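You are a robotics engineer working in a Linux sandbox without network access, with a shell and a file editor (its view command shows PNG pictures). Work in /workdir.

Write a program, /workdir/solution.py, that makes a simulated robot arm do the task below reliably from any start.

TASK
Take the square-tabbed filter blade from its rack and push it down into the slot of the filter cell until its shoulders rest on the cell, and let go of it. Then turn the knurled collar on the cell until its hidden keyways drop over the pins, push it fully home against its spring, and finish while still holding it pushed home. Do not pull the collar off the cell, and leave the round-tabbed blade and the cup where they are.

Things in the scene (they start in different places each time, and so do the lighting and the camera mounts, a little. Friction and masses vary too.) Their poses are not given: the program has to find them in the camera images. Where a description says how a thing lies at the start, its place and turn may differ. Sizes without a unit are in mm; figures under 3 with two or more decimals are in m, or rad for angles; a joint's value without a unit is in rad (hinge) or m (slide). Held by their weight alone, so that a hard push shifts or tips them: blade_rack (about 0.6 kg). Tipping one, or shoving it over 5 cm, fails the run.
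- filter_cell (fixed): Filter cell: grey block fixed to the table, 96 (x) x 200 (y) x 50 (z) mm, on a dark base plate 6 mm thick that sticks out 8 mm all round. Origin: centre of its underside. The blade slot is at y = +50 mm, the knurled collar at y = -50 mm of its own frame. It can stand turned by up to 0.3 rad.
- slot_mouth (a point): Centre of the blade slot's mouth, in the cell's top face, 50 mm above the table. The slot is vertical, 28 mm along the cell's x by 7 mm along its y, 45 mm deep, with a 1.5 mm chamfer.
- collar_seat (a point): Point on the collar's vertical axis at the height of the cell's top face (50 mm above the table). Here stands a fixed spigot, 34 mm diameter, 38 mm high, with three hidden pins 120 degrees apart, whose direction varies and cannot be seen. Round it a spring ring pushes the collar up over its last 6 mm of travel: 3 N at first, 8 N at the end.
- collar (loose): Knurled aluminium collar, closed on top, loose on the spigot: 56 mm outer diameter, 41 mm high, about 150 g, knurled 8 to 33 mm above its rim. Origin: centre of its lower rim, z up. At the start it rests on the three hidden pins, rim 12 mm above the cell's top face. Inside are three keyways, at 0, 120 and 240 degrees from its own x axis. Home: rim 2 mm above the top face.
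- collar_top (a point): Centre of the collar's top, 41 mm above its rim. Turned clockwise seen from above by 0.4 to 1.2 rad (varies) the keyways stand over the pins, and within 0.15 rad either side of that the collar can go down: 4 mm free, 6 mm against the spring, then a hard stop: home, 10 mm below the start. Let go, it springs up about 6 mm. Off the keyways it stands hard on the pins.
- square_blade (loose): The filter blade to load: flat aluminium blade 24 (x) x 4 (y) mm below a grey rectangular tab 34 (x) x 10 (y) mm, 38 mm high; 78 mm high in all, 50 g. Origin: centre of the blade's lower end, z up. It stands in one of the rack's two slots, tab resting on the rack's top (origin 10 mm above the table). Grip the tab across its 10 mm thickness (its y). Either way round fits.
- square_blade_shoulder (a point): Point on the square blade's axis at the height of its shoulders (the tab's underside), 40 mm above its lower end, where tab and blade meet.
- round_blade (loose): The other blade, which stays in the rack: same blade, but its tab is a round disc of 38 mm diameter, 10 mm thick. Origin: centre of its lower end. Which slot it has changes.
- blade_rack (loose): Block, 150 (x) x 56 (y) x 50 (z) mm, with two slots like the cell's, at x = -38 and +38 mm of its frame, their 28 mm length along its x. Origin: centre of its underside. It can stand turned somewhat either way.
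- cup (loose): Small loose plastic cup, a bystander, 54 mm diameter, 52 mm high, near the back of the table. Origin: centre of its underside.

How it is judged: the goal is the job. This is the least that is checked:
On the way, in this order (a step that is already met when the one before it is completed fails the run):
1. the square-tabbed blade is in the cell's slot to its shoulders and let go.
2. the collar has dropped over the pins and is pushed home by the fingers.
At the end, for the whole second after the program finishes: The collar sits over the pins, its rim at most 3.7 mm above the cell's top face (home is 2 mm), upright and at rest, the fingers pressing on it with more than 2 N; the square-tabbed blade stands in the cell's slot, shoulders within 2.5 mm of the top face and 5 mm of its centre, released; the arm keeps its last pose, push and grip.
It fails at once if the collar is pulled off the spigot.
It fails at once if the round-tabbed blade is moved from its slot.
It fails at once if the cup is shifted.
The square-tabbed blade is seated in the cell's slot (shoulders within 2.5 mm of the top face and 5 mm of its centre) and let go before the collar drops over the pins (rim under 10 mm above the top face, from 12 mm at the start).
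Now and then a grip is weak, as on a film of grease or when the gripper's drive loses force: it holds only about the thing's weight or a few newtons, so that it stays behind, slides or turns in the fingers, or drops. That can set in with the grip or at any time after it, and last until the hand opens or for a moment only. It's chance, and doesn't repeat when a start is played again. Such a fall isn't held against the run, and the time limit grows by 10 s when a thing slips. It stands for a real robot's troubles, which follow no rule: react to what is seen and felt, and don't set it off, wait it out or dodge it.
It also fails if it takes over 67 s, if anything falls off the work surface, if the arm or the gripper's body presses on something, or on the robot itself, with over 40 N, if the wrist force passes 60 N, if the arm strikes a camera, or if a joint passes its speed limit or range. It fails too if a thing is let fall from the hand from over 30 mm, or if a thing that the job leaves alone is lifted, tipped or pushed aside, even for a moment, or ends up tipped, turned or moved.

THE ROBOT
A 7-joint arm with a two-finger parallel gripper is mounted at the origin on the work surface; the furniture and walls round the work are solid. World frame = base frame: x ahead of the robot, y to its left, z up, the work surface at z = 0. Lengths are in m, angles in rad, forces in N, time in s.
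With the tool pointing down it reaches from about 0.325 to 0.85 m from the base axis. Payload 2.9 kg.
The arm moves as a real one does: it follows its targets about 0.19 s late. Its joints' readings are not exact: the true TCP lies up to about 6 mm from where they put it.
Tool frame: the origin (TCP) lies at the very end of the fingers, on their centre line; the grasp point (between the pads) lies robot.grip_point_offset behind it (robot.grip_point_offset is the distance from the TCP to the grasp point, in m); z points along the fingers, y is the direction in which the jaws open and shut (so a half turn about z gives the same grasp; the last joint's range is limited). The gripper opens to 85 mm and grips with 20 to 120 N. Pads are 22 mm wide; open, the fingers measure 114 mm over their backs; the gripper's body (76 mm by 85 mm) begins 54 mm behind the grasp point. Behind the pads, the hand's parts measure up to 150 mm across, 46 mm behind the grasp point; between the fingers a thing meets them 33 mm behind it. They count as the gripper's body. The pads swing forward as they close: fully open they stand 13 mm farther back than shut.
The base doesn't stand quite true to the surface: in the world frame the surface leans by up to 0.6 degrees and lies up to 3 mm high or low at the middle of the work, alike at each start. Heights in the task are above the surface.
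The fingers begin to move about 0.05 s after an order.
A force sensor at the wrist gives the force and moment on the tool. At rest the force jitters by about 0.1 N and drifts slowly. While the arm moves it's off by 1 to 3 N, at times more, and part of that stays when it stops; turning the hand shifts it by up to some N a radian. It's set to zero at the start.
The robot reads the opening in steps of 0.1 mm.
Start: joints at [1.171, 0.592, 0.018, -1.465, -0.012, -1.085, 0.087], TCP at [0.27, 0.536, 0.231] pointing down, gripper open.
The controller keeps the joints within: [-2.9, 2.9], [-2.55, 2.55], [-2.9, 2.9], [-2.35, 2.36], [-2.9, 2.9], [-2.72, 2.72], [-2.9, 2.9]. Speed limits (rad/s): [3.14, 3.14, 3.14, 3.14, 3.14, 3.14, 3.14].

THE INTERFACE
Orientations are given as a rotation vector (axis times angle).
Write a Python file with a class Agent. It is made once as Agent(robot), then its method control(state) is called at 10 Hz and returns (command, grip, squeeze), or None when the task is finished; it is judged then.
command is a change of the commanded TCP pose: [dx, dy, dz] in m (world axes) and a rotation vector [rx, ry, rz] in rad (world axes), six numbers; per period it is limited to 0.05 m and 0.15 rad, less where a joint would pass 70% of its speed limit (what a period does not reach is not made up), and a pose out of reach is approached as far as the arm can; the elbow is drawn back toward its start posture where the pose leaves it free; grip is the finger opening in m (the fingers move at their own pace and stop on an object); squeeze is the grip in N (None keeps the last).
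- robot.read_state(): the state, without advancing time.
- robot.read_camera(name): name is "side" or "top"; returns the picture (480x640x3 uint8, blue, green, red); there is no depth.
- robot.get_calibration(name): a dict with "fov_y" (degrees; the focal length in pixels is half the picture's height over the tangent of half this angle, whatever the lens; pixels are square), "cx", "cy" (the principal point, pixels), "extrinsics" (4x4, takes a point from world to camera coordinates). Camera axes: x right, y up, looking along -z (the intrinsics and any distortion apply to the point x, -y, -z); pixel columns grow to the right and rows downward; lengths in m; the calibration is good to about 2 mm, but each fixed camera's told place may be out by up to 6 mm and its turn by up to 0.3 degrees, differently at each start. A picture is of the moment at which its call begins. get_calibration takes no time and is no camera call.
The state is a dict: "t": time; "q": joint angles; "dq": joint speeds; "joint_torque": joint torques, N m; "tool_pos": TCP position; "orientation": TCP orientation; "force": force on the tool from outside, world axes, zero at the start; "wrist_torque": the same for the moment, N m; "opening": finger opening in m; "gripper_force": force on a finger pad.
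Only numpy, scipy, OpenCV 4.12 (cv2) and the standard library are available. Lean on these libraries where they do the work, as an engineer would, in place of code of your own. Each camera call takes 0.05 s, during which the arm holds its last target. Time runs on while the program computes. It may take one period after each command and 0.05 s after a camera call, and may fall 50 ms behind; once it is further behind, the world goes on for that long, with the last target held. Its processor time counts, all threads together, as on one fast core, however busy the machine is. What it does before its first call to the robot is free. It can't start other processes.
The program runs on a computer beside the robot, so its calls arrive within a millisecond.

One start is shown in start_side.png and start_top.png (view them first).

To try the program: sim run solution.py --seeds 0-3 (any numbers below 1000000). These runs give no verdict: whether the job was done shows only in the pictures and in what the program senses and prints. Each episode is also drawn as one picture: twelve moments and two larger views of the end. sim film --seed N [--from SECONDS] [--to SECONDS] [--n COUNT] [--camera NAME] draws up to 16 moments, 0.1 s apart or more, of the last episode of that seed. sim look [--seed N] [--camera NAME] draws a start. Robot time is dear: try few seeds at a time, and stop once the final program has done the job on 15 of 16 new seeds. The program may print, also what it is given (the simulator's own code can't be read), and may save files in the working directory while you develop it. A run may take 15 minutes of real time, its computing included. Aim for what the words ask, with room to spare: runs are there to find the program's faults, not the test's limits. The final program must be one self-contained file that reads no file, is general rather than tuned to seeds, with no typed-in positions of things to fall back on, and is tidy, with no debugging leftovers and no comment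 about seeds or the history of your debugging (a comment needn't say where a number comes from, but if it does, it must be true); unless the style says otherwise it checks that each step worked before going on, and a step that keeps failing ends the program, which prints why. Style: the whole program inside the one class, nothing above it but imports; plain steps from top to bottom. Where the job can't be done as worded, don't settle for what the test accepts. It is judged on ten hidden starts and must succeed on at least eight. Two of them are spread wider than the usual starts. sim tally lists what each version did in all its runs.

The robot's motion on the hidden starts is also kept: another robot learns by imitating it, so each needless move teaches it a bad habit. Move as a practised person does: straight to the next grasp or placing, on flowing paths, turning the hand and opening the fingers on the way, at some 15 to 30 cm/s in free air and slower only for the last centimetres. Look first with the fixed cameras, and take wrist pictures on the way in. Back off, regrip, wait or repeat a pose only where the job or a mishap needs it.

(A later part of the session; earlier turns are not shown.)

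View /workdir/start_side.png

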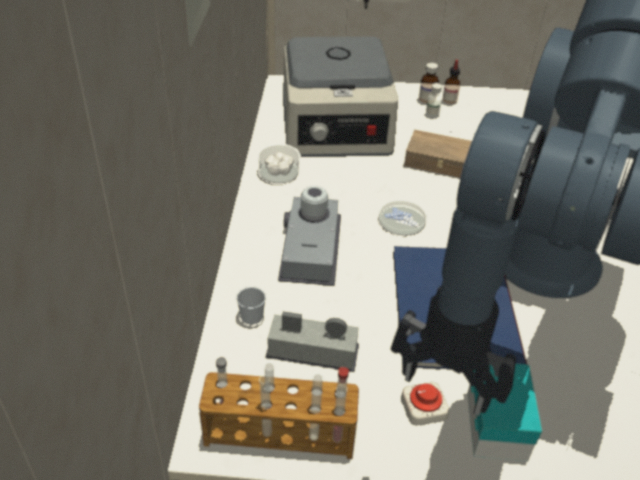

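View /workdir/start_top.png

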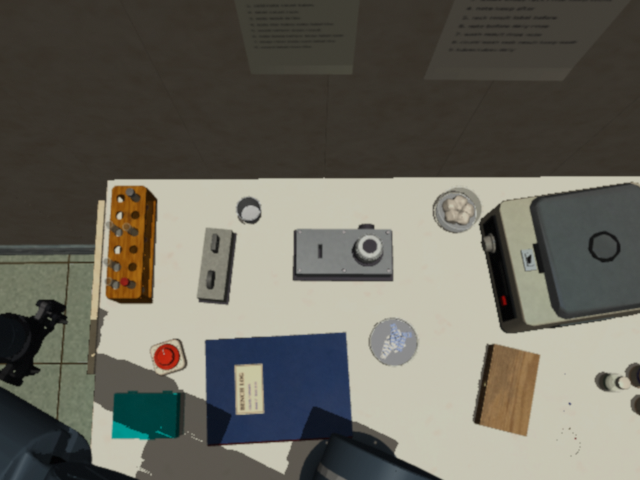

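```bash
cd /workdir; python3 - <<'E'
s=open('solution.py').read()
a=s.index("    def take_blade(self):");b=s.index("    # ---------------------------------------------------------------- moving and feeling")
s=s[:a]+'''    def take_blade(self):
        """Grip the square tab and draw the blade straight up out of the rack."""
        tab = lambda height: self.locate("rack", self.tab_x / 1000, 0.0, height)
        self.grip = 0.030
        above = tab(0.085)
        yield from self.glide([above + 0.085 * self.UP, above], self.yaws["rack"], end_speed=0.10,
                              looks={0.45: "top", 0.65: "top", 0.8: "side", 0.95: "side"})
        for _ in range(4):
            yield from self.glide([tab(0.050)], speed=0.10, end_speed=0.08)
            yield from self.glide([tab(self.TAB_GRIP + 0.004)], speed=0.08, end_speed=0.01, acceleration=0.15)
            self.grip = 0.018
            yield from self.glide([tab(self.TAB_GRIP)], speed=0.01)
            yield self.send()
            self.tare()
            if not (yield from self.close_on(0.010)):
                raise self.Failed("the square tab is not between the fingers")
            grasp = self.target.copy()
            self.hang = self.state["tool_pos"][2] - tab(0.0)[2]
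            yield from self.glide([grasp + 0.006 * self.UP], speed=0.012, end_speed=0.012)
            yield from self.glide([grasp + 0.075 * self.UP], speed=0.13, end_speed=0.13, acceleration=0.3)
            self.look("side")
            if self.holding(0.010):
                return
            self.grip = 0.030
        raise self.Failed("the blade keeps slipping out of the fingers")

    def carry_blade(self):
        above = self.locate("cell", 0.0, 0.050, self.hang + self.BLADE + 0.035)
        yield from self.glide([self.target + 0.04 * self.UP, above + 0.04 * self.UP, above], self.yaws["cell"],
                              end_speed=0.06, looks={0.75: "side", 0.99: "side"})
        if not self.holding(0.010):
            raise self.Failed("the blade was dropped")

    def insert_blade(self):
        slot = lambda height: self.locate("cell", 0.0, 0.050, self.hang + height)
        yield from self.glide([slot(self.BLADE + 0.004)], speed=0.06, end_speed=0.008, acceleration=0.15)
        self.look("side")
        self.tare()
        yield from self.descend(slot(self.BLADE - 0.004), 0.008, 5.0)
        yield from self.descend(slot(0.003), 0.05, 6.0, end_speed=0.006)
        yield from self.descend(slot(-0.005), 0.006, 4.0)
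        self.touches.append(self.state["tool_pos"] - self.hang * self.UP)
        self.adjust()
        self.grip = 0.035
        while self.state["opening"] < 0.014:
            yield self.send(self.lean(0.0))

    def seat_collar(self):
        """Grip the collar, turn it onto the keyways and hold it home; take it afresh if it slips."""
        collar = lambda height: self.locate("cell", 0.0, -0.050, height)
        yield from self.glide([self.target + 0.040 * self.UP], end_speed=0.18)
        self.grip = 0.075
        above = collar(0.065)
        yield from self.glide([self.target + 0.04 * self.UP, above + 0.035 * self.UP, above], end_speed=0.09,
                              looks={0.9: "side"})
        yield from self.glide([collar(self.COLLAR_GRIP + 0.003)], speed=0.09, end_speed=0.01, acceleration=0.15)
        for _ in range(4):
            self.grip = 0.064
            yield from self.glide([collar(self.COLLAR_GRIP)], speed=0.01)
            yield self.send()
            self.tare()
            if not (yield from self.close_on(0.056)):
                raise self.Failed("the collar is not between the fingers")
            if (yield from self.turn_and_push()):
                return
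            self.grip = 0.070
            while self.state["opening"] < 0.062:
                yield self.send(self.lean(0.0))
            yield from self.glide([collar(self.COLLAR_GRIP + 0.003)], self.yaws["cell"], speed=0.012)
        raise self.Failed("the collar does not go home")

    def turn_and_push(self):
        """Press the gripped collar on its pins and turn it until it sinks home. False if it slipped."""
        first_yaw, rate = self.yaw, 0.0
        start, travel = self.state["tool_pos"][2], 0.006      # a collar that has dropped already has only the spring left
        while start - self.state["tool_pos"][2] < 0.0015:
            load = self.force()[2]
            if load > 9.0:
                travel = 0.010
            rate = min(rate + 0.08, 0.45) if load > 4.0 and travel > 0.008 else 0.0
            if first_yaw - self.yaw > 1.7 or self.state["t"] > 60:
                return False
            yield self.send(self.lean(14.0), -rate * self.PERIOD)

        home = start - travel
        while self.target[2] > home and self.force()[2] < 12.0:
            yield self.send(self.lean(0.0) * [1, 1, 0] - min(0.001, self.target[2] - home + 1e-5) * self.UP)
        firm = 0
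        for _ in range(40):
            if self.state["tool_pos"][2] < home - 0.002:
                return False
            firm = firm + 1 if 12.0 < self.force()[2] < 22.0 else 0
            if firm == 4:
                return self.state["tool_pos"][2] < home + 0.0012
            yield self.send(self.lean(16.0))
        return False

'''+s[b:]
s=s.replace('''        yield from self.take_collar()
        yield from self.turn_collar()
        yield from self.push_collar()
''','''        yield from self.seat_collar()
''')
a=s.index("    def next_speed(");b=s.index("    def tare(self):")
s=s[:a]+'''    def next_speed(self, remaining, speed, end_speed, acceleration):
        gain = acceleration * self.PERIOD
        braking = np.sqrt((end_speed + gain / 2) ** 2 + 2 * acceleration * remaining) - gain
        return min(speed, self.speed + gain, max(braking, end_speed, 0.01))

    def glide(self, points, yaw=None, speed=0.28, end_speed=0.0, acceleration=0.45, looks=()):
        """Follow a Bezier curve through free air; looks maps shares of the way to cameras."""
        curve = BPoly(np.array([self.target, *points])[:, None], [0, 1])(np.linspace(0, 1, 200))
        along = np.r_[0, np.cumsum(np.linalg.norm(np.diff(curve, axis=0), axis=1))]
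        first_yaw, last_yaw = self.yaw, self.yaw if yaw is None else yaw
        looks, done = dict(looks), 0.0
        while done < along[-1]:
            left = along[-1] - done
            pace = self.next_speed(left, speed, end_speed, acceleration)
            done = along[-1] if left < 1.3 * pace * self.PERIOD else done + pace * self.PERIOD
            share = done / along[-1]
            point = [np.interp(done, along, axis) for axis in curve.T]
            heading = np.interp(share, [0.0, 0.92], [first_yaw, last_yaw])
            yield self.send(point - self.target, heading - self.yaw)
            self.speed = pace
            for due in [due for due in looks if due <= share]:
                self.look(looks.pop(due))

    def descend(self, goal, speed, limit, end_speed=None):
        """Go down to the goal's height, yielding sideways. False if stopped by the force limit."""
        while self.target[2] > goal[2]:
            push = self.force()
            if push[2] > limit:
                return False
            pace = self.next_speed(self.target[2] - goal[2], speed, end_speed or speed, 0.15)
            sideways = np.linalg.norm(push[:2]) + 1e-9
            give = push[:2] / sideways * np.clip((sideways - 1.2) * self.COMPLIANCE, 0.0, 0.0005)
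            yield self.send(np.r_[give, -pace * self.PERIOD])
            self.speed = pace
        return True

    def lean(self, load):
        """The step that presses down with the load and not sideways.

        The arm builds up force for as long as it is off its target, so the target is set from where it is.
        """
        lead = np.clip((self.force() - load * self.UP) * self.COMPLIANCE, -0.001, 0.001)
        return self.state["tool_pos"] + lead - self.target

    def close_on(self, width):
        """Shut the fingers; True if they then hold something of this width."""
        self.grip = 0.0
        for _ in range(8):
            yield self.send()
            if self.state["gripper_force"] > 0.5 * self.squeeze:
                break
        return self.holding(width)

    def holding(self, width):
        return abs(self.state["opening"] - width) < 0.003

'''+s[b:]
a=s.index("    def give_way(self):");b=s.index("    @staticmethod\n    def rotation")
s=s[:a]+s[b:]
s=s.replace("    STIFFNESS = 16e3        # N/m with which the arm presses toward its target\n","    COMPLIANCE = 6e-5       # m by which the target yields to 1 N\n")
s=s.replace("0.085, 40.0","0.085, 25.0")
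s=s.replace('''    def look(self, cameras):
        for camera in cameras:
            state, image = self.shoot(camera)
            self.sight_hand(camera, state, np.float32(image.mean(2)), 6)
        self.adjust()
''','''    def look(self, camera):
        state, image = self.shoot(camera)
        self.sight_hand(camera, state, np.float32(image.mean(2)), 6)
        self.adjust()
''')
open('solution.py','w').write(s)
E
dev/run.sh 1 2 3; python3 dev/show.py 1 2.5 6.5;python3 dev/show.py 1 12 99
```

```text
seed 1: ran (61.78 s, 0.33 s of it while the program computed)
  peaks (forces smoothed over 0.04 s; joint_speed as a share of its limit): {'wrist_N': 57.35, 'joint_speed': 0.32}
  printed:
    Stopped: the collar does not go home
seed 1 drawn, picture: /workdir/pics/film_44_1.png
seed 2: ran (64.98 s, 0.62 s of it while the program computed)
  peaks (forces smoothed over 0.04 s; joint_speed as a share of its limit): {'wrist_N': 31.34, 'joint_speed': 0.16}
  printed:
    Stopped: the collar does not go home
seed 2 drawn, picture: /workdir/pics/film_45_2.png
seed 3: ran (65.07 s, 0.42 s of it while the program computed)
  peaks (forces smoothed over 0.04 s; joint_speed as a share of its limit): {'wrist_N': 15.54, 'joint_speed': 0.15}
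  printed:
    Stopped: the collar does not go home
seed 3 drawn, picture: /workdir/pics/film_46_3.png
    sight side at [541. 209. 176.]: [0.05 0.35] 0.67
2.5 take_blade/glide [541.3 208.6 176.3] [-23.2  21.3  36.4] F [-6.8  0.9  1.0] y-0.23 tz-0.06 o29.9 g0
2.7 take_blade/glide [555.5 187.3 160.7] [-9.3  0.3 25.9] F [-6.2 -1.9  0.5] y-0.28 tz-0.06 o29.9 g0
2.8 take_blade/glide [560.3 187.8 150.6] [-5.3  0.2 25.7] F [-7.0  0.8  0.7] y-0.28 tz-0.05 o29.9 g0
2.9 take_blade/glide [563.4 189.1 141.2] [-3.1  0.9 26.3] F [-7.4  0.8 -0.5] y-0.28 tz-0.06 o29.9 g0
3.0 take_blade/glide [568.3 189.9 134.9] [ 1.0  1.1 29.9] F [-7.6  0.3  0.1] y-0.28 tz-0.06 o29.9 g0
3.1 take_blade/glide [569.7 190.4 125.6] [ 1.9  1.2 26.5] F [-7.1  0.2  0.2] y-0.28 tz-0.06 o29.9 g0
3.2 take_blade/glide [568.2 189.8 114.0] [ 0.4  0.6 22.9] F [-7.0  0.1 -0.3] y-0.28 tz-0.05 o29.9 g0
3.3 take_blade/glide [567.7 189.4 104.4] [-0.1  0.2 21.4] F [-6.9  0.5 -0.6] y-0.28 tz-0.05 o29.9 g0
3.4 take_blade/glide [568.2 189.4  97.2] [ 0.5  0.2 21.0] F [-7.2  0.4 -0.0] y-0.28 tz-0.06 o29.9 g0
3.5 take_blade/glide [568.4 189.3  89.8] [ 0.6  0.1 19.0] F [-6.7  0.4  0.1] y-0.28 tz-0.05 o29.9 g0
3.6 take_blade/glide [568.1 189.2  82.1] [ 0.3 -0.0 15.5] F [-7.0  0.3 -0.4] y-0.28 tz-0.06 o29.9 g0
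3.7 take_blade/glide [567.8 189.0  75.5] [ 0.0 -0.2 11.8] F [-7.2  0.3 -0.3] y-0.28 tz-0.05 o29.9 g0
3.8 take_blade/glide [567.8 188.9  70.3] [-0.0 -0.2  8.4] F [-6.9  0.6 -0.1] y-0.28 tz-0.05 o29.9 g0
3.9 take_blade/glide [567.8 188.9  66.5] [ 0.0 -0.2  5.4] F [-7.1  0.7 -0.2] y-0.28 tz-0.05 o29.9 g0
4.0 take_blade/glide [567.9 188.9  64.0] [ 0.1 -0.2  3.9] F [-7.3  0.5 -0.2] y-0.28 tz-0.06 o29.9 g0
4.1 take_blade/glide [567.9 189.0  62.5] [ 0.1 -0.2  3.3] F [-7.1  0.5 -0.3] y-0.28 tz-0.07 o24.1 g0
4.2 take_blade/glide [568.0 189.0  61.5] [ 0.2 -0.2  3.4] F [-7.0  0.4  0.1] y-0.28 tz-0.05 o18.0 g0
4.3 take_blade/glide [568.0 189.0  60.5] [ 0.2 -0.1  3.3] F [-7.0  0.4 -0.1] y-0.28 tz-0.06 o18.0 g0
4.4 take_blade [568.0 189.0  59.5] [ 0.2 -0.1  2.4] F [-7.0  0.5  0.2] y-0.28 tz-0.05 o18.0 g0
4.5 take_blade/close_on [568.0 189.0  58.6] [ 0.3 -0.1  1.5] F [0.0 0.0 0.0] y-0.28 tz-0.06 o18.0 g0
4.6 take_blade/close_on [567.9 189.0  57.8] [ 0.1 -0.2  0.6] F [ 0.4  0.0 -0.0] y-0.28 tz-0.05 o12.1 g0
4.7 take_blade/glide [568.0 189.0  57.6] [ 0.3 -0.2 -0.7] F [-2.1  0.7 10.5] y-0.28 tz-0.06 o9.6 g28
4.8 take_blade/glide [568.1 188.9  57.6] [ 0.3 -0.2 -2.0] F [-3.6  2.0 19.3] y-0.28 tz-0.07 o9.6 g30
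4.9 take_blade/glide [568.1 188.9  57.5] [ 0.3 -0.2 -3.2] F [-5.3  2.8 27.4] y-0.28 tz-0.07 o9.6 g31
5.0 take_blade/glide [568.1 188.9  57.5] [ 0.3 -0.2 -4.5] F [-7.2  3.3 35.1] y-0.28 tz-0.08 o9.6 g32
5.1 take_blade/glide [568.1 188.9  57.4] [ 0.3 -0.2 -5.7] F [-9.0  4.2 42.3] y-0.28 tz-0.07 o9.6 g33
5.2 take_blade/glide [568.1 188.9  57.5] [ 0.3 -0.2 -9.8] F [-6.6  3.2 31.4] y-0.28 tz-0.08 o9.6 g32
5.3 take_blade/glide [568.0 189.0  57.6] [  0.3  -0.2 -16.9] F [-2.7  2.5 18.1] y-0.28 tz-0.07 o9.6 g30
5.4 take_blade/glide [567.7 188.8  57.8] [ -0.1  -0.4 -26.9] F [-0.3 -0.1 -1.2] y-0.28 tz-0.06 o9.6 g27
5.5 take_blade/glide [567.5 188.4  62.0] [ -0.3  -0.7 -35.8] F [ 0.4  0.2 -1.4] y-0.28 tz-0.06 o9.6 g27
5.6 take_blade/glide [565.7 187.8  72.2] [ -2.1  -1.4 -38.6] F [ 0.7  0.6 -1.2] y-0.28 tz-0.06 o9.6 g27
5.7 take_blade/glide [565.2 187.6  85.5] [ -2.6  -1.5 -38.2] F [ 1.7  0.8 -1.0] y-0.28 tz-0.04 o9.6 g27
5.8 take_blade/glide [564.3 187.1  99.4] [ -3.5  -2.1 -32.7] F [-0.6  0.2 -0.8] y-0.28 tz-0.06 o9.6 g27
    sight side at [566. 188. 114.]: [ 0.15 -0.15] 0.59
5.9 carry_blade/glide [566.2 188.1 113.8] [  4.2   7.6 -31.4] F [ 0.0  0.0 -0.3] y-0.28 tz-0.05 o9.6 g27
6.0 carry_blade/glide [568.0 188.9 129.5] [ 17.2  25.6 -23.3] F [ 0.7  0.3 -0.1] y-0.28 tz-0.05 o9.6 g27
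6.1 carry_blade/glide [567.5 186.7 137.1] [ 31.1  45.1 -20.8] F [ 1.0  1.6 -1.4] y-0.26 tz-0.05 o9.6 g27
6.2 carry_blade/glide [563.2 176.6 147.9] [ 42.1  58.2 -12.9] F [1.2 2.0 0.3] y-0.22 tz-0.05 o9.6 g27
6.3 carry_blade/glide [548.2 157.4 155.7] [42.6 62.4 -6.3] F [-0.2  0.2 -0.9] y-0.17 tz-0.05 o9.6 g27
6.4 carry_blade/glide [534.0 135.8 161.4] [43.8 64.1 -0.5] F [1.2 0.9 0.0] y-0.11 tz-0.04 o9.6 g27
12.1 seat_collar/turn_and_p [ 461.4 -116.0   72.3] [ 0.1 -0.1 -0.6] F [-1.1  1.6 23.2] y0.17 tz0.04 o55.4 g29
12.2 seat_collar/turn_and_p [ 461.3 -116.4   72.3] [-0.0 -0.1 -0.4] F [ 0.2  1.0 19.8] y0.13 tz0.05 o55.4 g28
12.3 seat_collar/turn_and_p [ 461.2 -116.9   72.2] [ 0.0 -0.1 -0.6] F [-0.7  2.1 23.4] y0.09 tz0.05 o55.4 g29
12.4 seat_collar/turn_and_p [ 461.1 -117.2   72.2] [ 0.1 -0.3 -0.9] F [-1.7  4.4 28.6] y0.05 tz0.09 o55.4 g29
12.5 seat_collar/turn_and_p [ 461.1 -117.3   72.2] [ 0.1 -0.4 -1.0] F [-2.1  6.3 30.1] y0.00 tz0.10 o55.4 g29
12.6 seat_collar/turn_and_p [ 461.0 -117.4   72.2] [ 0.1 -0.4 -0.8] F [-1.2  6.7 27.7] y-0.04 tz0.08 o55.4 g29
12.7 seat_collar/turn_and_p [ 460.9 -117.5   72.2] [ 0.1 -0.4 -0.7] F [-1.1  6.2 26.5] y-0.09 tz0.08 o55.4 g29
12.8 seat_collar/turn_and_p [ 460.8 -117.6   72.2] [ 0.1 -0.4 -0.8] F [-1.3  6.2 26.8] y-0.13 tz0.07 o55.4 g29
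12.9 seat_collar/turn_and_p [ 460.7 -117.7   72.1] [ 0.0 -0.4 -0.8] F [-0.7  6.4 27.5] y-0.18 tz0.08 o55.4 g29
13.0 seat_collar/turn_and_p [ 460.7 -117.8   72.1] [ 0.0 -0.4 -0.8] F [-0.5  6.1 27.3] y-0.22 tz0.06 o55.4 g29
13.1 seat_collar/turn_and_p [ 460.7 -117.9   72.0] [ 0.0 -0.4 -0.7] F [-0.6  6.7 26.3] y-0.27 tz0.06 o55.4 g29
13.2 seat_collar/turn_and_p [ 460.7 -118.1   71.9] [ 0.0 -0.4 -0.7] F [-0.2  6.3 25.2] y-0.31 tz0.06 o55.4 g29
13.3 seat_collar/turn_and_p [ 460.6 -118.2   71.7] [-0.0 -0.4 -0.5] F [ 0.7  5.9 22.1] y-0.36 tz0.04 o55.4 g29
13.4 seat_collar/turn_and_p [ 460.4 -118.2   71.1] [-0.1 -0.3 -0.1] F [ 1.0  5.0 16.0] y-0.40 tz0.01 o55.4 g28
13.5 seat_collar/turn_and_p [ 460.1 -118.2   70.5] [-0.1 -0.2  0.3] F [ 2.2  2.7 -0.6] y-0.45 tz-0.08 o55.4 g28
13.6 seat_collar/turn_and_p [ 459.8 -118.0   69.0] [-0.2 -0.1 -0.2] F [ 3.1  2.3 -1.3] y-0.49 tz-0.08 o55.4 g28
13.7 seat_collar/turn_and_p [ 459.7 -118.1   68.4] [-0.2 -0.2  0.1] F [3.5 4.0 0.7] y-0.52 tz-0.06 o55.4 g28
13.8 seat_collar/turn_and_p [ 459.7 -118.1   68.4] [-0.2 -0.2  1.1] F [3.4 4.0 1.2] y-0.53 tz-0.05 o55.4 g28
13.9 seat_collar/turn_and_p [ 459.7 -118.1   68.4] [-0.2 -0.2  2.1] F [3.6 4.0 1.0] y-0.53 tz-0.05 o55.4 g28
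14.0 seat_collar/turn_and_p [ 459.7 -118.0   68.2] [-0.1 -0.0  3.0] F [1.6 0.0 1.6] y-0.54 tz-0.08 o55.4 g28
14.1 seat_collar/turn_and_p [ 459.9 -116.9   67.4] [0.0 0.0 3.2] F [-0.5 -0.1  1.6] y-0.53 tz-0.08 o55.4 g28
14.2 seat_collar/turn_and_p [ 460.3 -116.8   66.5] [ 0.0 -0.0  3.3] F [-0.0  0.7  2.8] y-0.53 tz-0.08 o55.4 g28
14.3 seat_collar/turn_and_p [ 460.3 -116.9   65.3] [-0.0 -0.0  2.9] F [0.2 0.8 3.4] y-0.53 tz-0.08 o55.4 g28
14.4 seat_collar/turn_and_p [ 460.3 -116.9   64.3] [ 0.0 -0.0  0.7] F [-0.2  0.2  4.2] y-0.53 tz-0.08 o55.4 g29
14.5 seat_collar/turn_and_p [ 460.3 -116.9   63.5] [ 0.0 -0.1  0.7] F [-0.4  0.9  4.5] y-0.53 tz-0.07 o55.4 g29
14.6 seat_collar/turn_and_p [ 460.2 -116.9   62.8] [-0.0 -0.1  0.7] F [0.5 1.1 5.1] y-0.53 tz-0.09 o55.4 g29
14.7 seat_collar/turn_and_p [ 460.1 -117.0   62.4] [ 0.0 -0.1  0.2] F [-0.5  2.4 12.2] y-0.53 tz-0.08 o55.4 g29
14.8 seat_collar/turn_and_p [ 460.1 -117.0   62.3] [ 0.1 -0.3 -0.6] F [-1.3  4.9 26.5] y-0.53 tz-0.08 o55.4 g31
14.9 seat_collar/turn_and_p [ 460.1 -117.0   62.3] [ 0.1 -0.5 -1.0] F [-2.2  7.7 40.3] y-0.53 tz-0.10 o55.4 g32
15.0 seat_collar/turn_and_p [ 460.0 -117.0   62.2] [ 0.1 -0.6 -1.0] F [-2.4  9.6 51.2] y-0.53 tz-0.11 o55.4 g33
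15.1 seat_collar/turn_and_p [ 460.0 -117.0   62.2] [ 0.1 -0.6 -1.0] F [-2.4  9.9 57.5] y-0.53 tz-0.14 o55.4 g34
15.2 seat_collar/turn_and_p [ 460.0 -117.0   62.2] [ 0.0 -0.4 -1.0] F [-0.4  7.4 48.1] y-0.53 tz-0.13 o55.4 g33
15.3 seat_collar/turn_and_p [ 460.0 -117.0   62.2] [ 0.1 -0.5 -1.0] F [-1.9  8.0 50.2] y-0.53 tz-0.11 o55.4 g33
15.4 seat_collar/turn_and_p [ 460.0 -117.0   62.2] [ 0.1 -0.5 -1.0] F [-1.6  8.3 50.2] y-0.53 tz-0.13 o55.4 g33
15.5 seat_collar/turn_and_p [ 460.0 -117.0   62.2] [ 0.1 -0.5 -1.0] F [-1.7  8.4 50.1] y-0.53 tz-0.11 o55.4 g33
15.6 seat_collar/turn_and_p [ 460.0 -117.0   62.2] [ 0.1 -0.5 -1.0] F [-1.8  8.1 50.1] y-0.53 tz-0.11 o55.4 g33
15.7 seat_collar/turn_and_p [ 460.0 -117.0   62.2] [ 0.1 -0.5 -1.0] F [-1.7  8.4 49.9] y-0.53 tz-0.12 o55.4 g33
15.8 seat_collar/turn_and_p [ 460.0 -117.0   62.2] [ 0.1 -0.5 -1.0] F [-1.8  8.3 49.9] y-0.53 tz-0.11 o55.4 g33
15.9 seat_collar/turn_and_p [ 460.0 -117.0   62.2] [ 0.1 -0.5 -1.0] F [-1.7  8.3 50.0] y-0.53 tz-0.11 o55.4 g33
16.0 seat_collar/turn_and_p [ 460.0 -117.0   62.2] [ 0.1 -0.5 -1.0] F [-1.7  8.4 50.0] y-0.53 tz-0.11 o55.4 g33
16.1 seat_collar/turn_and_p [ 460.0 -117.0   62.2] [ 0.1 -0.5 -1.0] F [-1.6  8.3 49.9] y-0.53 tz-0.12 o55.4 g33
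16.2 seat_collar/turn_and_p [ 460.0 -117.0   62.2] [ 0.1 -0.5 -1.0] F [-1.6  8.4 49.9] y-0.53 tz-0.11 o55.4 g33
16.3 seat_collar/turn_and_p [ 460.0 -117.0   62.2] [ 0.1 -0.5 -1.0] F [-1.7  8.2 49.8] y-0.53 tz-0.12 o55.4 g33
16.4 seat_collar/turn_and_p [ 460.0 -117.0   62.2] [ 0.1 -0.5 -1.0] F [-1.7  8.3 49.9] y-0.53 tz-0.12 o55.4 g33
16.5 seat_collar/turn_and_p [ 460.0 -117.0   62.2] [ 0.1 -0.5 -1.0] F [-1.8  8.1 50.1] y-0.53 tz-0.12 o55.4 g33
16.6 seat_collar/turn_and_p [ 460.0 -117.0   62.2] [ 0.1 -0.5 -1.0] F [-1.8  8.3 49.8] y-0.53 tz-0.11 o55.4 g33
16.7 seat_collar/turn_and_p [ 460.0 -117.0   62.2] [ 0.1 -0.5 -1.0] F [-1.8  8.4 49.9] y-0.53 tz-0.11 o55.4 g33
16.8 seat_collar/turn_and_p [ 460.0 -117.0   62.2] [ 0.1 -0.5 -1.0] F [-2.0  8.3 49.8] y-0.53 tz-0.11 o55.4 g33
16.9 seat_collar/turn_and_p [ 460.0 -117.0   62.2] [ 0.1 -0.5 -1.0] F [-1.8  8.1 49.8] y-0.53 tz-0.12 o55.4 g33
17.0 seat_collar/turn_and_p [ 460.0 -117.0   62.2] [ 0.1 -0.5 -1.0] F [-1.8  8.2 50.0] y-0.53 tz-0.11 o55.4 g33
17.1 seat_collar/turn_and_p [ 460.0 -117.0   62.2] [ 0.1 -0.5 -1.0] F [-1.9  8.2 50.0] y-0.53 tz-0.13 o55.4 g33
17.2 seat_collar/turn_and_p [ 460.0 -117.0   62.2] [ 0.1 -0.5 -1.0] F [-2.0  8.3 49.8] y-0.53 tz-0.12 o55.4 g33
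17.3 seat_collar/turn_and_p [ 460.0 -117.0   62.2] [ 0.1 -0.5 -1.0] F [-1.6  8.4 50.0] y-0.53 tz-0.10 o55.4 g33
17.4 seat_collar/turn_and_p [ 460.0 -117.0   62.2] [ 0.1 -0.5 -1.0] F [-1.8  8.6 49.8] y-0.53 tz-0.10 o55.4 g33
17.5 seat_collar/turn_and_p [ 460.0 -117.0   62.2] [ 0.1 -0.5 -1.0] F [-1.9  8.4 49.8] y-0.53 tz-0.12 o55.4 g33
17.6 seat_collar/turn_and_p [ 460.0 -117.0   62.2] [ 0.1 -0.5 -1.0] F [-1.7  8.2 49.8] y-0.53 tz-0.11 o55.4 g33
17.7 seat_collar/turn_and_p [ 460.0 -117.0   62.2] [ 0.1 -0.5 -1.0] F [-2.0  8.3 49.8] y-0.53 tz-0.11 o55.4 g33
17.8 seat_collar/turn_and_p [ 460.0 -117.0   62.2] [ 0.1 -0.5 -1.0] F [-1.7  8.4 49.9] y-0.53 tz-0.11 o55.4 g33
17.9 seat_collar/turn_and_p [ 460.1 -117.0   62.2] [ 0.1 -0.5 -1.0] F [-1.8  8.2 50.0] y-0.53 tz-0.11 o55.4 g33
18.0 seat_collar/turn_and_p [ 460.0 -117.0   62.2] [ 0.1 -0.5 -1.0] F [-1.9  8.3 49.8] y-0.53 tz-0.11 o55.4 g33
18.1 seat_collar/turn_and_p [ 460.0 -116.9   62.2] [ 0.1 -0.5 -1.0] F [-1.7  8.2 49.9] y-0.53 tz-0.11 o55.4 g33
18.2 seat_collar/turn_and_p [ 460.1 -116.9   62.2] [ 0.1 -0.5 -1.0] F [-2.0  8.3 50.1] y-0.53 tz-0.11 o55.4 g33
18.3 seat_collar/turn_and_p [ 460.0 -116.9   62.2] [ 0.1 -0.5 -1.0] F [-1.9  8.2 50.1] y-0.53 tz-0.11 o55.4 g33
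18.4 seat_collar [ 460.1 -116.9   62.2] [ 0.1 -0.5 -1.0] F [-2.0  8.5 49.9] y-0.53 tz-0.11 o55.4 g33
18.5 seat_collar [ 458.1 -116.6   60.2] [ 0.1 -0.0  0.0] F [-1.2  0.3 -0.1] y-0.53 tz-0.07 o61.2 g0
18.6 seat_collar/glide [ 457.2 -116.4   60.2] [-0.9 -0.2 -1.1] F [ 0.1 -0.0  1.0] y-0.53 tz-0.08 o69.9 g0
18.7 seat_collar/glide [ 456.8 -116.6   58.6] [-1.4 -0.7 -3.8] F [-0.2 -0.0 -0.5] y-0.53 tz-0.08 o69.9 g0
18.8 seat_collar/glide [ 456.2 -116.5   58.3] [-2.2 -1.0 -5.3] F [-0.8  0.4 -0.2] y-0.49 tz-0.08 o69.9 g0
18.9 seat_collar/glide [ 456.5 -116.2   59.7] [-1.9 -1.1 -5.1] F [-0.1 -0.1  0.5] y-0.44 tz-0.06 o69.9 g0
19.0 seat_collar/glide [ 456.8 -115.9   61.0] [-1.7 -1.1 -4.8] F [-0.5  0.3 -0.2] y-0.37 tz-0.06 o69.9 g0
19.1 seat_collar/glide [ 457.0 -115.6   62.3] [-1.7 -1.2 -4.7] F [-0.1 -0.2 -0.3] y-0.31 tz-0.06 o69.9 g0
19.2 seat_collar/glide [ 457.1 -115.3   63.4] [-1.7 -1.2 -4.7] F [-0.7 -0.3 -0.2] y-0.24 tz-0.04 o69.9 g0
19.3 seat_collar/glide [ 457.2 -115.0   64.6] [-1.7 -1.3 -4.7] F [ 0.2  0.0 -0.5] y-0.17 tz-0.04 o69.9 g0
19.4 seat_collar/glide [ 457.3 -114.6   65.8] [-1.7 -1.3 -4.7] F [ 0.1 -0.1 -0.1] y-0.10 tz-0.03 o69.9 g0
19.5 seat_collar/glide [ 457.4 -114.3   66.9] [-1.7 -1.3 -4.6] F [-0.4 -0.4 -0.3] y-0.02 tz-0.05 o69.9 g0
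19.6 seat_collar/glide [ 457.5 -114.0   68.1] [-1.6 -1.3 -4.4] F [-0.2 -0.2 -0.2] y0.05 tz-0.04 o69.9 g0
19.7 seat_collar/glide [ 457.7 -113.6   69.3] [-1.6 -1.2 -4.2] F [-0.9 -0.3 -0.1] y0.11 tz-0.03 o69.9 g0
19.8 seat_collar/glide [ 457.9 -113.4   70.4] [-1.4 -1.2 -3.8] F [ 0.3 -0.7  0.2] y0.18 tz-0.02 o69.9 g0
19.9 seat_collar/glide [ 458.4 -113.1   71.5] [-0.9 -0.9 -1.7] F [ 0.1 -0.0 -0.1] y0.22 tz-0.02 o69.9 g0
20.0 seat_collar/glide [ 459.2 -113.0   72.5] [-0.1 -0.8  0.3] F [-0.3  0.2 -0.1] y0.25 tz-0.03 o64.7 g0
20.1 seat_collar/glide [ 459.2 -113.1   72.6] [-0.2 -0.9  1.4] F [-0.4 -0.0 -0.1] y0.26 tz-0.02 o64.0 g0
20.2 seat_collar [ 459.2 -113.1   72.7] [-0.1 -0.9  1.5] F [ 0.4 -0.0 -0.1] y0.27 tz-0.02 o64.0 g0
20.3 seat_collar/close_on [ 457.5 -113.3   73.0] [-1.8 -1.1  1.8] F [0.0 0.0 0.0] y0.27 tz-0.02 o64.0 g0
20.4 seat_collar/close_on [ 457.8 -113.4   73.8] [-1.5 -1.2  2.6] F [ 0.2 -3.6  1.8] y0.26 tz-0.05 o58.2 g4
20.5 seat_collar/turn_and_p [ 459.0 -114.3   74.4] [0.2 0.4 0.6] F [-4.1 -7.4  3.3] y0.26 tz-0.05 o55.0 g33
20.6 seat_collar/turn_and_p [ 458.9 -114.3   73.4] [0.2 0.4 0.6] F [-3.1 -6.8  3.4] y0.26 tz-0.06 o55.0 g33
20.7 seat_collar/turn_and_p [ 459.6 -114.2   73.6] [0.1 0.1 0.7] F [-2.2 -1.8  1.7] y0.27 tz-0.03 o55.0 g33
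20.8 seat_collar/turn_and_p [ 460.6 -114.8   74.3] [0.1 0.1 0.8] F [-1.6 -1.1  1.1] y0.27 tz-0.02 o55.0 g33
20.9 seat_collar/turn_and_p [ 460.6 -114.8   74.2] [0.1 0.1 0.7] F [-1.1 -1.6  1.8] y0.27 tz-0.04 o55.3 g27
21.0 seat_collar/turn_and_p [ 460.7 -114.8   73.8] [0.1 0.1 0.7] F [-1.1 -1.0  2.0] y0.27 tz-0.03 o55.3 g26
21.1 seat_collar/turn_and_p [ 460.7 -114.8   73.6] [0.1 0.0 0.7] F [-1.2 -0.5  2.0] y0.27 tz-0.03 o55.3 g26
21.2 seat_collar/turn_and_p [ 460.8 -114.8   73.5] [0.1 0.0 0.7] F [-1.2 -0.5  2.1] y0.27 tz-0.03 o55.3 g26
< truncated lines 149-405 >
...0.1  -0.8] y0.27 tz0.04 o55.1 g33
47.0 seat_collar/turn_and_p [ 461.0 -113.8   73.8] [-0.5  0.6  0.9] F [ 8.6 -9.8 -0.6] y0.27 tz0.04 o55.1 g33
47.1 seat_collar/turn_and_p [ 461.0 -113.8   73.8] [-0.5  0.6  0.9] F [ 8.7 -9.7 -0.5] y0.27 tz0.04 o55.1 g33
47.2 seat_collar/turn_and_p [ 461.0 -113.8   73.8] [-0.5  0.6  0.9] F [  8.7 -10.1  -0.6] y0.27 tz0.04 o55.1 g33
47.3 seat_collar/turn_and_p [ 461.0 -113.8   73.8] [-0.5  0.6  0.9] F [ 8.6 -9.7 -0.6] y0.27 tz0.04 o55.1 g33
47.4 seat_collar/turn_and_p [ 461.0 -113.8   73.8] [-0.5  0.6  0.9] F [ 8.6 -9.8 -0.6] y0.27 tz0.03 o55.1 g33
47.5 seat_collar/turn_and_p [ 461.0 -113.8   73.8] [-0.5  0.6  0.9] F [ 8.5 -9.8 -0.8] y0.27 tz0.04 o55.1 g33
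47.6 seat_collar/turn_and_p [ 461.0 -113.8   73.8] [-0.5  0.6  0.9] F [  8.6 -10.0  -0.7] y0.27 tz0.04 o55.1 g33
47.7 seat_collar/turn_and_p [ 461.0 -113.8   73.8] [-0.5  0.6  0.9] F [ 8.6 -9.7 -0.5] y0.27 tz0.03 o55.1 g33
47.8 seat_collar/turn_and_p [ 461.0 -113.8   73.8] [-0.5  0.6  0.9] F [  8.5 -10.0  -0.5] y0.27 tz0.05 o55.1 g33
47.9 seat_collar/turn_and_p [ 461.0 -113.8   73.8] [-0.5  0.6  0.9] F [ 8.7 -9.9 -0.5] y0.27 tz0.04 o55.1 g33
48.0 seat_collar/turn_and_p [ 461.0 -113.8   73.8] [-0.5  0.6  0.9] F [ 8.6 -9.9 -0.5] y0.27 tz0.04 o55.1 g33
48.1 seat_collar/turn_and_p [ 461.0 -113.8   73.8] [-0.5  0.6  0.9] F [ 8.7 -9.7 -0.6] y0.27 tz0.04 o55.1 g33
48.2 seat_collar/turn_and_p [ 461.0 -113.8   73.8] [-0.5  0.6  0.9] F [ 8.7 -9.8 -0.6] y0.27 tz0.05 o55.1 g33
48.3 seat_collar/turn_and_p [ 461.0 -113.8   73.8] [-0.5  0.6  0.9] F [ 8.7 -9.9 -0.7] y0.27 tz0.03 o55.1 g33
48.4 seat_collar/turn_and_p [ 461.0 -113.8   73.8] [-0.5  0.6  0.9] F [ 8.6 -9.8 -0.5] y0.27 tz0.05 o55.1 g33
48.5 seat_collar/turn_and_p [ 461.0 -113.8   73.8] [-0.5  0.6  0.9] F [ 8.6 -9.8 -0.6] y0.27 tz0.04 o55.1 g33
48.6 seat_collar/turn_and_p [ 461.0 -113.8   73.8] [-0.5  0.6  0.9] F [ 8.7 -9.8 -0.6] y0.27 tz0.04 o55.1 g33
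48.7 seat_collar/turn_and_p [ 461.0 -113.8   73.8] [-0.5  0.6  0.9] F [ 8.7 -9.8 -0.6] y0.27 tz0.05 o55.1 g33
48.8 seat_collar/turn_and_p [ 461.0 -113.8   73.8] [-0.5  0.6  0.9] F [ 8.7 -9.8 -0.7] y0.27 tz0.04 o55.1 g33
48.9 seat_collar/turn_and_p [ 461.0 -113.8   73.8] [-0.5  0.6  0.9] F [ 8.7 -9.7 -0.6] y0.27 tz0.05 o55.1 g33
49.0 seat_collar/turn_and_p [ 461.0 -113.8   73.8] [-0.5  0.6  0.9] F [ 8.7 -9.8 -0.6] y0.27 tz0.04 o55.1 g33
49.1 seat_collar/turn_and_p [ 461.0 -113.8   73.8] [-0.5  0.6  0.9] F [ 8.6 -9.9 -0.4] y0.27 tz0.03 o55.1 g33
49.2 seat_collar/turn_and_p [ 461.0 -113.8   73.8] [-0.5  0.6  0.9] F [ 8.6 -9.8 -0.5] y0.27 tz0.05 o55.1 g33
49.3 seat_collar/turn_and_p [ 461.0 -113.8   73.8] [-0.5  0.6  0.9] F [ 8.6 -9.8 -0.6] y0.27 tz0.04 o55.1 g33
49.4 seat_collar/turn_and_p [ 461.0 -113.8   73.8] [-0.5  0.6  0.9] F [ 8.8 -9.7 -0.5] y0.27 tz0.04 o55.1 g33
49.5 seat_collar/turn_and_p [ 461.0 -113.8   73.8] [-0.5  0.6  0.9] F [  8.7 -10.0  -0.8] y0.27 tz0.03 o55.1 g33
49.6 seat_collar/turn_and_p [ 461.0 -113.8   73.8] [-0.5  0.6  0.9] F [ 8.7 -9.8 -0.6] y0.27 tz0.04 o55.1 g33
49.7 seat_collar/turn_and_p [ 461.0 -113.8   73.8] [-0.5  0.6  0.9] F [ 8.7 -9.8 -0.6] y0.27 tz0.03 o55.1 g33
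49.8 seat_collar/turn_and_p [ 461.0 -113.8   73.8] [-0.5  0.6  0.9] F [  8.8 -10.0  -0.5] y0.27 tz0.04 o55.1 g33
49.9 seat_collar/turn_and_p [ 461.0 -113.8   73.8] [-0.5  0.6  0.9] F [ 8.7 -9.9 -0.6] y0.27 tz0.04 o55.1 g33
50.0 seat_collar/turn_and_p [ 461.0 -113.8   73.8] [-0.5  0.6  0.9] F [ 8.7 -9.9 -0.6] y0.27 tz0.03 o55.1 g33
50.1 seat_collar/turn_and_p [ 461.0 -113.8   73.8] [-0.5  0.6  0.9] F [ 8.8 -9.8 -0.7] y0.27 tz0.04 o55.1 g33
50.2 seat_collar/turn_and_p [ 461.0 -113.8   73.8] [-0.5  0.6  0.9] F [ 8.5 -9.8 -0.6] y0.27 tz0.04 o55.1 g33
50.3 seat_collar/turn_and_p [ 461.0 -113.8   73.8] [-0.5  0.6  0.9] F [ 8.8 -9.9 -0.5] y0.27 tz0.04 o55.1 g33
50.4 seat_collar/turn_and_p [ 461.0 -113.8   73.8] [-0.5  0.6  0.9] F [  8.6 -10.0  -0.5] y0.27 tz0.05 o55.1 g33
50.5 seat_collar/turn_and_p [ 461.0 -113.8   73.8] [-0.5  0.6  0.9] F [ 8.6 -9.7 -0.4] y0.27 tz0.04 o55.1 g33
50.6 seat_collar/turn_and_p [ 461.0 -113.8   73.8] [-0.5  0.6  0.9] F [ 8.6 -9.9 -0.6] y0.27 tz0.05 o55.1 g33
50.7 seat_collar/turn_and_p [ 461.0 -113.8   73.8] [-0.5  0.6  0.9] F [ 8.6 -9.7 -0.5] y0.27 tz0.04 o55.1 g33
50.8 seat_collar/turn_and_p [ 461.0 -113.8   73.8] [-0.5  0.6  0.9] F [ 8.8 -9.9 -0.6] y0.27 tz0.04 o55.1 g33
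50.9 seat_collar/turn_and_p [ 461.0 -113.8   73.8] [-0.5  0.6  0.9] F [  8.7 -10.0  -0.5] y0.27 tz0.05 o55.1 g33
51.0 seat_collar/turn_and_p [ 461.0 -113.8   73.8] [-0.5  0.6  0.9] F [ 8.7 -9.9 -0.5] y0.27 tz0.05 o55.1 g33
51.1 seat_collar/turn_and_p [ 461.0 -113.8   73.8] [-0.5  0.6  0.9] F [  8.7 -10.0  -0.6] y0.27 tz0.05 o55.1 g33
51.2 seat_collar/turn_and_p [ 461.0 -113.8   73.8] [-0.5  0.6  0.9] F [ 8.6 -9.9 -0.5] y0.27 tz0.04 o55.1 g33
51.3 seat_collar/turn_and_p [ 461.0 -113.8   73.8] [-0.5  0.6  0.9] F [  8.7 -10.0  -0.5] y0.27 tz0.04 o55.1 g33
51.4 seat_collar/turn_and_p [ 461.0 -113.8   73.8] [-0.5  0.6  0.9] F [ 8.8 -9.8 -0.7] y0.27 tz0.04 o55.1 g33
51.5 seat_collar/turn_and_p [ 461.0 -113.8   73.8] [-0.5  0.6  0.9] F [ 8.7 -9.8 -0.5] y0.27 tz0.04 o55.1 g33
51.6 seat_collar/turn_and_p [ 461.0 -113.8   73.8] [-0.5  0.6  0.9] F [ 8.9 -9.7 -0.8] y0.27 tz0.04 o55.1 g33
51.7 seat_collar/turn_and_p [ 461.0 -113.8   73.8] [-0.5  0.6  0.9] F [ 8.6 -9.9 -0.5] y0.27 tz0.05 o55.1 g33
51.8 seat_collar/turn_and_p [ 461.0 -113.8   73.8] [-0.5  0.6  0.9] F [ 8.6 -9.9 -0.4] y0.27 tz0.04 o55.1 g33
51.9 seat_collar/turn_and_p [ 461.0 -113.8   73.8] [-0.5  0.6  0.9] F [ 8.7 -9.8 -0.4] y0.27 tz0.04 o55.1 g33
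52.0 seat_collar/turn_and_p [ 461.0 -113.8   73.8] [-0.5  0.6  0.9] F [ 8.8 -9.9 -0.4] y0.27 tz0.05 o55.1 g33
52.1 seat_collar/turn_and_p [ 461.0 -113.8   73.8] [-0.5  0.6  0.9] F [ 8.6 -9.9 -0.4] y0.27 tz0.04 o55.1 g33
52.2 seat_collar/turn_and_p [ 461.0 -113.8   73.8] [-0.5  0.6  0.9] F [  8.8 -10.0  -0.4] y0.27 tz0.03 o55.1 g33
52.3 seat_collar/turn_and_p [ 461.0 -113.8   73.8] [-0.5  0.6  0.9] F [  8.7 -10.0  -0.5] y0.27 tz0.03 o55.1 g33
52.4 seat_collar/turn_and_p [ 461.0 -113.8   73.8] [-0.5  0.6  0.9] F [  8.7 -10.0  -0.5] y0.27 tz0.04 o55.1 g33
52.5 seat_collar/turn_and_p [ 461.0 -113.8   73.8] [-0.5  0.6  0.9] F [ 8.7 -9.8 -0.6] y0.27 tz0.04 o55.1 g33
52.6 seat_collar/turn_and_p [ 461.0 -113.8   73.8] [-0.5  0.6  0.9] F [ 8.7 -9.9 -0.7] y0.27 tz0.04 o55.1 g33
52.7 seat_collar/turn_and_p [ 461.0 -113.8   73.8] [-0.5  0.6  0.9] F [  8.4 -10.0  -0.4] y0.27 tz0.04 o55.1 g33
52.8 seat_collar/turn_and_p [ 461.0 -113.8   73.8] [-0.5  0.6  0.9] F [ 8.7 -9.9 -0.5] y0.27 tz0.04 o55.1 g33
52.9 seat_collar/turn_and_p [ 461.0 -113.8   73.8] [-0.5  0.6  0.9] F [ 8.5 -9.9 -0.5] y0.27 tz0.05 o55.1 g33
53.0 seat_collar/turn_and_p [ 461.0 -113.8   73.8] [-0.5  0.6  0.9] F [ 8.7 -9.9 -0.5] y0.27 tz0.05 o55.1 g33
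53.1 seat_collar/turn_and_p [ 461.0 -113.8   73.8] [-0.5  0.6  0.9] F [ 8.6 -9.8 -0.5] y0.27 tz0.04 o55.1 g33
53.2 seat_collar/turn_and_p [ 461.0 -113.8   73.8] [-0.5  0.6  0.9] F [ 8.6 -9.9 -0.3] y0.27 tz0.03 o55.1 g33
53.3 seat_collar/turn_and_p [ 461.0 -113.8   73.8] [-0.5  0.6  0.9] F [ 8.8 -9.7 -0.6] y0.27 tz0.04 o55.1 g33
53.4 seat_collar/turn_and_p [ 461.0 -113.8   73.8] [-0.5  0.6  0.9] F [ 8.7 -9.9 -0.6] y0.27 tz0.04 o55.1 g33
53.5 seat_collar/turn_and_p [ 461.0 -113.8   73.8] [-0.5  0.6  0.9] F [ 8.6 -9.8 -0.4] y0.27 tz0.03 o55.1 g33
53.6 seat_collar/turn_and_p [ 461.0 -113.8   73.8] [-0.5  0.6  0.9] F [ 8.7 -9.9 -0.5] y0.27 tz0.05 o55.1 g33
53.7 seat_collar/turn_and_p [ 461.0 -113.8   73.8] [-0.5  0.6  0.9] F [ 8.6 -9.9 -0.5] y0.27 tz0.06 o55.1 g33
53.8 seat_collar/turn_and_p [ 461.0 -113.8   73.8] [-0.5  0.6  0.9] F [ 8.8 -9.8 -0.5] y0.27 tz0.04 o55.1 g33
53.9 seat_collar/turn_and_p [ 461.0 -113.8   73.8] [-0.5  0.6  0.9] F [ 8.6 -9.8 -0.4] y0.27 tz0.05 o55.1 g33
54.0 seat_collar/turn_and_p [ 461.0 -113.8   73.8] [-0.5  0.6  0.9] F [ 8.6 -9.8 -0.4] y0.27 tz0.04 o55.1 g33
54.1 seat_collar/turn_and_p [ 461.0 -113.8   73.8] [-0.5  0.6  0.9] F [ 8.7 -9.8 -0.5] y0.27 tz0.04 o55.1 g33
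54.2 seat_collar/turn_and_p [ 461.0 -113.8   73.8] [-0.5  0.6  0.9] F [ 8.8 -9.9 -0.7] y0.27 tz0.05 o55.1 g33
54.3 seat_collar/turn_and_p [ 461.0 -113.8   73.8] [-0.5  0.6  0.9] F [ 8.7 -9.8 -0.5] y0.27 tz0.04 o55.1 g33
54.4 seat_collar/turn_and_p [ 461.0 -113.8   73.8] [-0.5  0.6  0.9] F [ 8.7 -9.7 -0.4] y0.27 tz0.04 o55.1 g33
54.5 seat_collar/turn_and_p [ 461.0 -113.8   73.8] [-0.5  0.6  0.9] F [ 8.8 -9.8 -0.6] y0.27 tz0.03 o55.1 g33
54.6 seat_collar/turn_and_p [ 461.0 -113.8   73.8] [-0.5  0.6  0.9] F [  8.7 -10.0  -0.5] y0.27 tz0.03 o55.1 g33
54.7 seat_collar/turn_and_p [ 461.0 -113.8   73.8] [-0.5  0.6  0.9] F [ 8.8 -9.9 -0.7] y0.27 tz0.05 o55.1 g33
54.8 seat_collar/turn_and_p [ 461.0 -113.8   73.8] [-0.5  0.6  0.9] F [  8.8 -10.1  -0.4] y0.27 tz0.04 o55.1 g33
54.9 seat_collar/turn_and_p [ 461.0 -113.8   73.8] [-0.5  0.6  0.9] F [ 8.8 -9.8 -0.5] y0.27 tz0.04 o55.1 g33
55.0 seat_collar/turn_and_p [ 461.0 -113.8   73.8] [-0.5  0.6  0.9] F [ 8.6 -9.9 -0.7] y0.27 tz0.04 o55.1 g33
55.1 seat_collar/turn_and_p [ 461.0 -113.8   73.8] [-0.5  0.6  0.9] F [ 8.7 -9.8 -0.5] y0.27 tz0.04 o55.1 g33
55.2 seat_collar/turn_and_p [ 461.0 -113.8   73.8] [-0.5  0.6  0.9] F [ 8.6 -9.9 -0.5] y0.27 tz0.04 o55.1 g33
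55.3 seat_collar/turn_and_p [ 461.0 -113.8   73.8] [-0.5  0.6  0.9] F [ 8.6 -9.8 -0.5] y0.27 tz0.04 o55.1 g33
55.4 seat_collar/turn_and_p [ 461.0 -113.8   73.8] [-0.5  0.6  0.9] F [ 8.6 -9.7 -0.4] y0.27 tz0.05 o55.1 g33
55.5 seat_collar/turn_and_p [ 461.0 -113.8   73.8] [-0.5  0.6  0.9] F [ 8.7 -9.9 -0.5] y0.27 tz0.04 o55.1 g33
55.6 seat_collar/turn_and_p [ 461.0 -113.8   73.8] [-0.5  0.6  0.9] F [ 8.7 -9.9 -0.5] y0.27 tz0.04 o55.1 g33
55.7 seat_collar/turn_and_p [ 461.0 -113.8   73.8] [-0.5  0.6  0.9] F [ 8.6 -9.9 -0.8] y0.27 tz0.04 o55.1 g33
55.8 seat_collar/turn_and_p [ 461.0 -113.8   73.8] [-0.5  0.6  0.9] F [ 8.7 -9.9 -0.6] y0.27 tz0.04 o55.1 g33
55.9 seat_collar/turn_and_p [ 461.0 -113.8   73.8] [-0.5  0.6  0.9] F [ 8.6 -9.9 -0.4] y0.27 tz0.04 o55.1 g33
56.0 seat_collar/turn_and_p [ 461.0 -113.8   73.8] [-0.5  0.6  0.9] F [  8.5 -10.0  -0.5] y0.27 tz0.04 o55.1 g33
56.1 seat_collar/turn_and_p [ 461.0 -113.8   73.8] [-0.5  0.6  0.9] F [ 8.6 -9.8 -0.5] y0.27 tz0.04 o55.1 g33
56.2 seat_collar/turn_and_p [ 461.0 -113.8   73.8] [-0.5  0.6  0.9] F [ 8.7 -9.8 -0.6] y0.27 tz0.04 o55.1 g33
56.3 seat_collar/turn_and_p [ 461.0 -113.8   73.8] [-0.5  0.6  0.9] F [ 8.8 -9.8 -0.5] y0.27 tz0.04 o55.1 g33
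56.4 seat_collar/turn_and_p [ 461.0 -113.8   73.8] [-0.5  0.6  0.9] F [ 8.5 -9.9 -0.5] y0.27 tz0.04 o55.1 g33
56.5 seat_collar/turn_and_p [ 461.0 -113.8   73.8] [-0.5  0.6  0.9] F [ 8.6 -9.8 -0.6] y0.27 tz0.03 o55.1 g33
56.6 seat_collar/turn_and_p [ 461.0 -113.8   73.8] [-0.5  0.6  0.9] F [ 8.8 -9.7 -0.5] y0.27 tz0.03 o55.1 g33
56.7 seat_collar/turn_and_p [ 461.0 -113.8   73.8] [-0.5  0.6  0.9] F [  8.6 -10.0  -0.6] y0.27 tz0.05 o55.1 g33
56.8 seat_collar/turn_and_p [ 461.0 -113.8   73.8] [-0.5  0.6  0.9] F [ 8.6 -9.9 -0.7] y0.27 tz0.04 o55.1 g33
56.9 seat_collar/turn_and_p [ 461.0 -113.8   73.8] [-0.5  0.6  0.9] F [ 8.8 -9.9 -0.5] y0.27 tz0.04 o55.1 g33
57.0 seat_collar/turn_and_p [ 461.0 -113.8   73.8] [-0.5  0.6  0.9] F [ 8.6 -9.8 -0.5] y0.27 tz0.05 o55.1 g33
57.1 seat_collar/turn_and_p [ 461.0 -113.8   73.8] [-0.5  0.6  0.9] F [ 8.6 -9.9 -0.5] y0.27 tz0.04 o55.1 g33
57.2 seat_collar/turn_and_p [ 461.0 -113.8   73.8] [-0.5  0.6  0.9] F [ 8.6 -9.8 -0.4] y0.27 tz0.04 o55.1 g33
57.3 seat_collar/turn_and_p [ 461.0 -113.8   73.8] [-0.5  0.6  0.9] F [ 8.7 -9.8 -0.6] y0.27 tz0.04 o55.1 g33
57.4 seat_collar/turn_and_p [ 461.0 -113.8   73.8] [-0.5  0.6  0.9] F [ 8.7 -9.9 -0.5] y0.27 tz0.03 o55.1 g33
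57.5 seat_collar/turn_and_p [ 461.0 -113.8   73.8] [-0.5  0.6  0.9] F [ 8.7 -9.8 -0.5] y0.27 tz0.05 o55.1 g33
57.6 seat_collar/turn_and_p [ 461.0 -113.8   73.8] [-0.5  0.6  0.9] F [ 8.5 -9.9 -0.5] y0.27 tz0.04 o55.1 g33
57.7 seat_collar/turn_and_p [ 461.0 -113.8   73.8] [-0.5  0.6  0.9] F [ 8.8 -9.8 -0.4] y0.27 tz0.04 o55.1 g33
57.8 seat_collar/turn_and_p [ 461.0 -113.8   73.8] [-0.5  0.6  0.9] F [ 8.8 -9.7 -0.5] y0.27 tz0.05 o55.1 g33
57.9 seat_collar/turn_and_p [ 461.0 -113.8   73.8] [-0.5  0.6  0.9] F [ 8.7 -9.9 -0.3] y0.27 tz0.04 o55.1 g33
58.0 seat_collar/turn_and_p [ 461.0 -113.8   73.8] [-0.5  0.6  0.9] F [ 8.6 -9.8 -0.4] y0.27 tz0.04 o55.1 g33
58.1 seat_collar/turn_and_p [ 461.0 -113.8   73.8] [-0.5  0.6  0.9] F [ 8.7 -9.9 -0.5] y0.27 tz0.04 o55.1 g33
58.2 seat_collar/turn_and_p [ 461.0 -113.8   73.8] [-0.5  0.6  0.9] F [ 8.6 -9.9 -0.6] y0.27 tz0.05 o55.1 g33
58.3 seat_collar/turn_and_p [ 461.0 -113.8   73.8] [-0.5  0.6  0.9] F [ 8.6 -9.7 -0.5] y0.27 tz0.04 o55.1 g33
58.4 seat_collar/turn_and_p [ 461.0 -113.8   73.8] [-0.5  0.6  0.9] F [ 8.8 -9.8 -0.5] y0.27 tz0.02 o55.1 g33
58.5 seat_collar/turn_and_p [ 461.0 -113.8   73.8] [-0.5  0.6  0.9] F [ 8.7 -9.9 -0.6] y0.27 tz0.05 o55.1 g33
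58.6 seat_collar/turn_and_p [ 461.0 -113.8   73.8] [-0.5  0.6  0.9] F [  8.8 -10.0  -0.6] y0.27 tz0.05 o55.1 g33
58.7 seat_collar/turn_and_p [ 461.0 -113.8   73.8] [-0.5  0.6  0.9] F [ 8.8 -9.9 -0.5] y0.27 tz0.05 o55.1 g33
58.8 seat_collar/turn_and_p [ 461.0 -113.8   73.8] [-0.5  0.6  0.9] F [ 8.8 -9.7 -0.6] y0.27 tz0.05 o55.1 g33
58.9 seat_collar/turn_and_p [ 461.0 -113.8   73.8] [-0.5  0.6  0.9] F [ 8.6 -9.9 -0.6] y0.27 tz0.04 o55.1 g33
59.0 seat_collar/turn_and_p [ 461.0 -113.8   73.8] [-0.5  0.6  0.9] F [ 8.6 -9.7 -0.6] y0.27 tz0.05 o55.1 g33
59.1 seat_collar/turn_and_p [ 461.0 -113.8   73.8] [-0.5  0.6  0.9] F [ 8.6 -9.7 -0.6] y0.27 tz0.04 o55.1 g33
59.2 seat_collar/turn_and_p [ 461.0 -113.8   73.8] [-0.5  0.6  0.9] F [ 8.9 -9.9 -0.5] y0.27 tz0.04 o55.1 g33
59.3 seat_collar/turn_and_p [ 461.0 -113.8   73.8] [-0.5  0.6  0.9] F [ 8.8 -9.6 -0.5] y0.27 tz0.04 o55.1 g33
59.4 seat_collar/turn_and_p [ 461.0 -113.8   73.8] [-0.5  0.6  0.9] F [ 8.5 -9.8 -0.5] y0.27 tz0.04 o55.1 g33
59.5 seat_collar/turn_and_p [ 461.0 -113.8   73.8] [-0.5  0.6  0.9] F [ 8.8 -9.7 -0.5] y0.27 tz0.04 o55.1 g33
59.6 seat_collar/turn_and_p [ 461.0 -113.8   73.8] [-0.5  0.6  0.9] F [ 8.7 -9.7 -0.5] y0.27 tz0.04 o55.1 g33
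59.7 seat_collar/turn_and_p [ 461.0 -113.8   73.8] [-0.5  0.6  0.9] F [ 8.5 -9.8 -0.5] y0.27 tz0.04 o55.1 g33
59.8 seat_collar/turn_and_p [ 461.0 -113.8   73.8] [-0.5  0.6  0.9] F [ 8.8 -9.7 -0.7] y0.27 tz0.04 o55.1 g33
59.9 seat_collar/turn_and_p [ 461.0 -113.8   73.8] [-0.5  0.6  0.9] F [ 8.9 -9.9 -0.6] y0.27 tz0.04 o55.1 g33
60.0 seat_collar/turn_and_p [ 461.0 -113.8   73.8] [-0.5  0.6  0.9] F [ 8.6 -9.9 -0.5] y0.27 tz0.04 o55.1 g33
60.1 seat_collar [ 461.0 -113.8   73.8] [-0.5  0.6  0.0] F [ 8.5 -9.8 -0.6] y0.27 tz0.04 o55.1 g33
60.2 seat_collar [ 458.1 -112.4   73.2] [ 0.0 -0.0  0.0] F [-0.3  0.1 -0.3] y0.27 tz-0.02 o60.9 g0
60.3 seat_collar/glide [ 457.2 -112.1   73.4] [-1.6  0.1 -0.4] F [ 0.7 -0.8  0.5] y0.27 tz-0.02 o69.9 g0
60.4 seat_collar/glide [ 457.0 -111.6   73.1] [-2.3  0.6 -1.1] F [ 0.7  0.2 -0.5] y0.27 tz-0.03 o69.9 g0
60.5  [ 456.9 -112.1   73.3] [-2.4  0.1 -0.9] F [ 0.1 -0.8 -0.0] y0.27 tz-0.03 o69.9 g0
```

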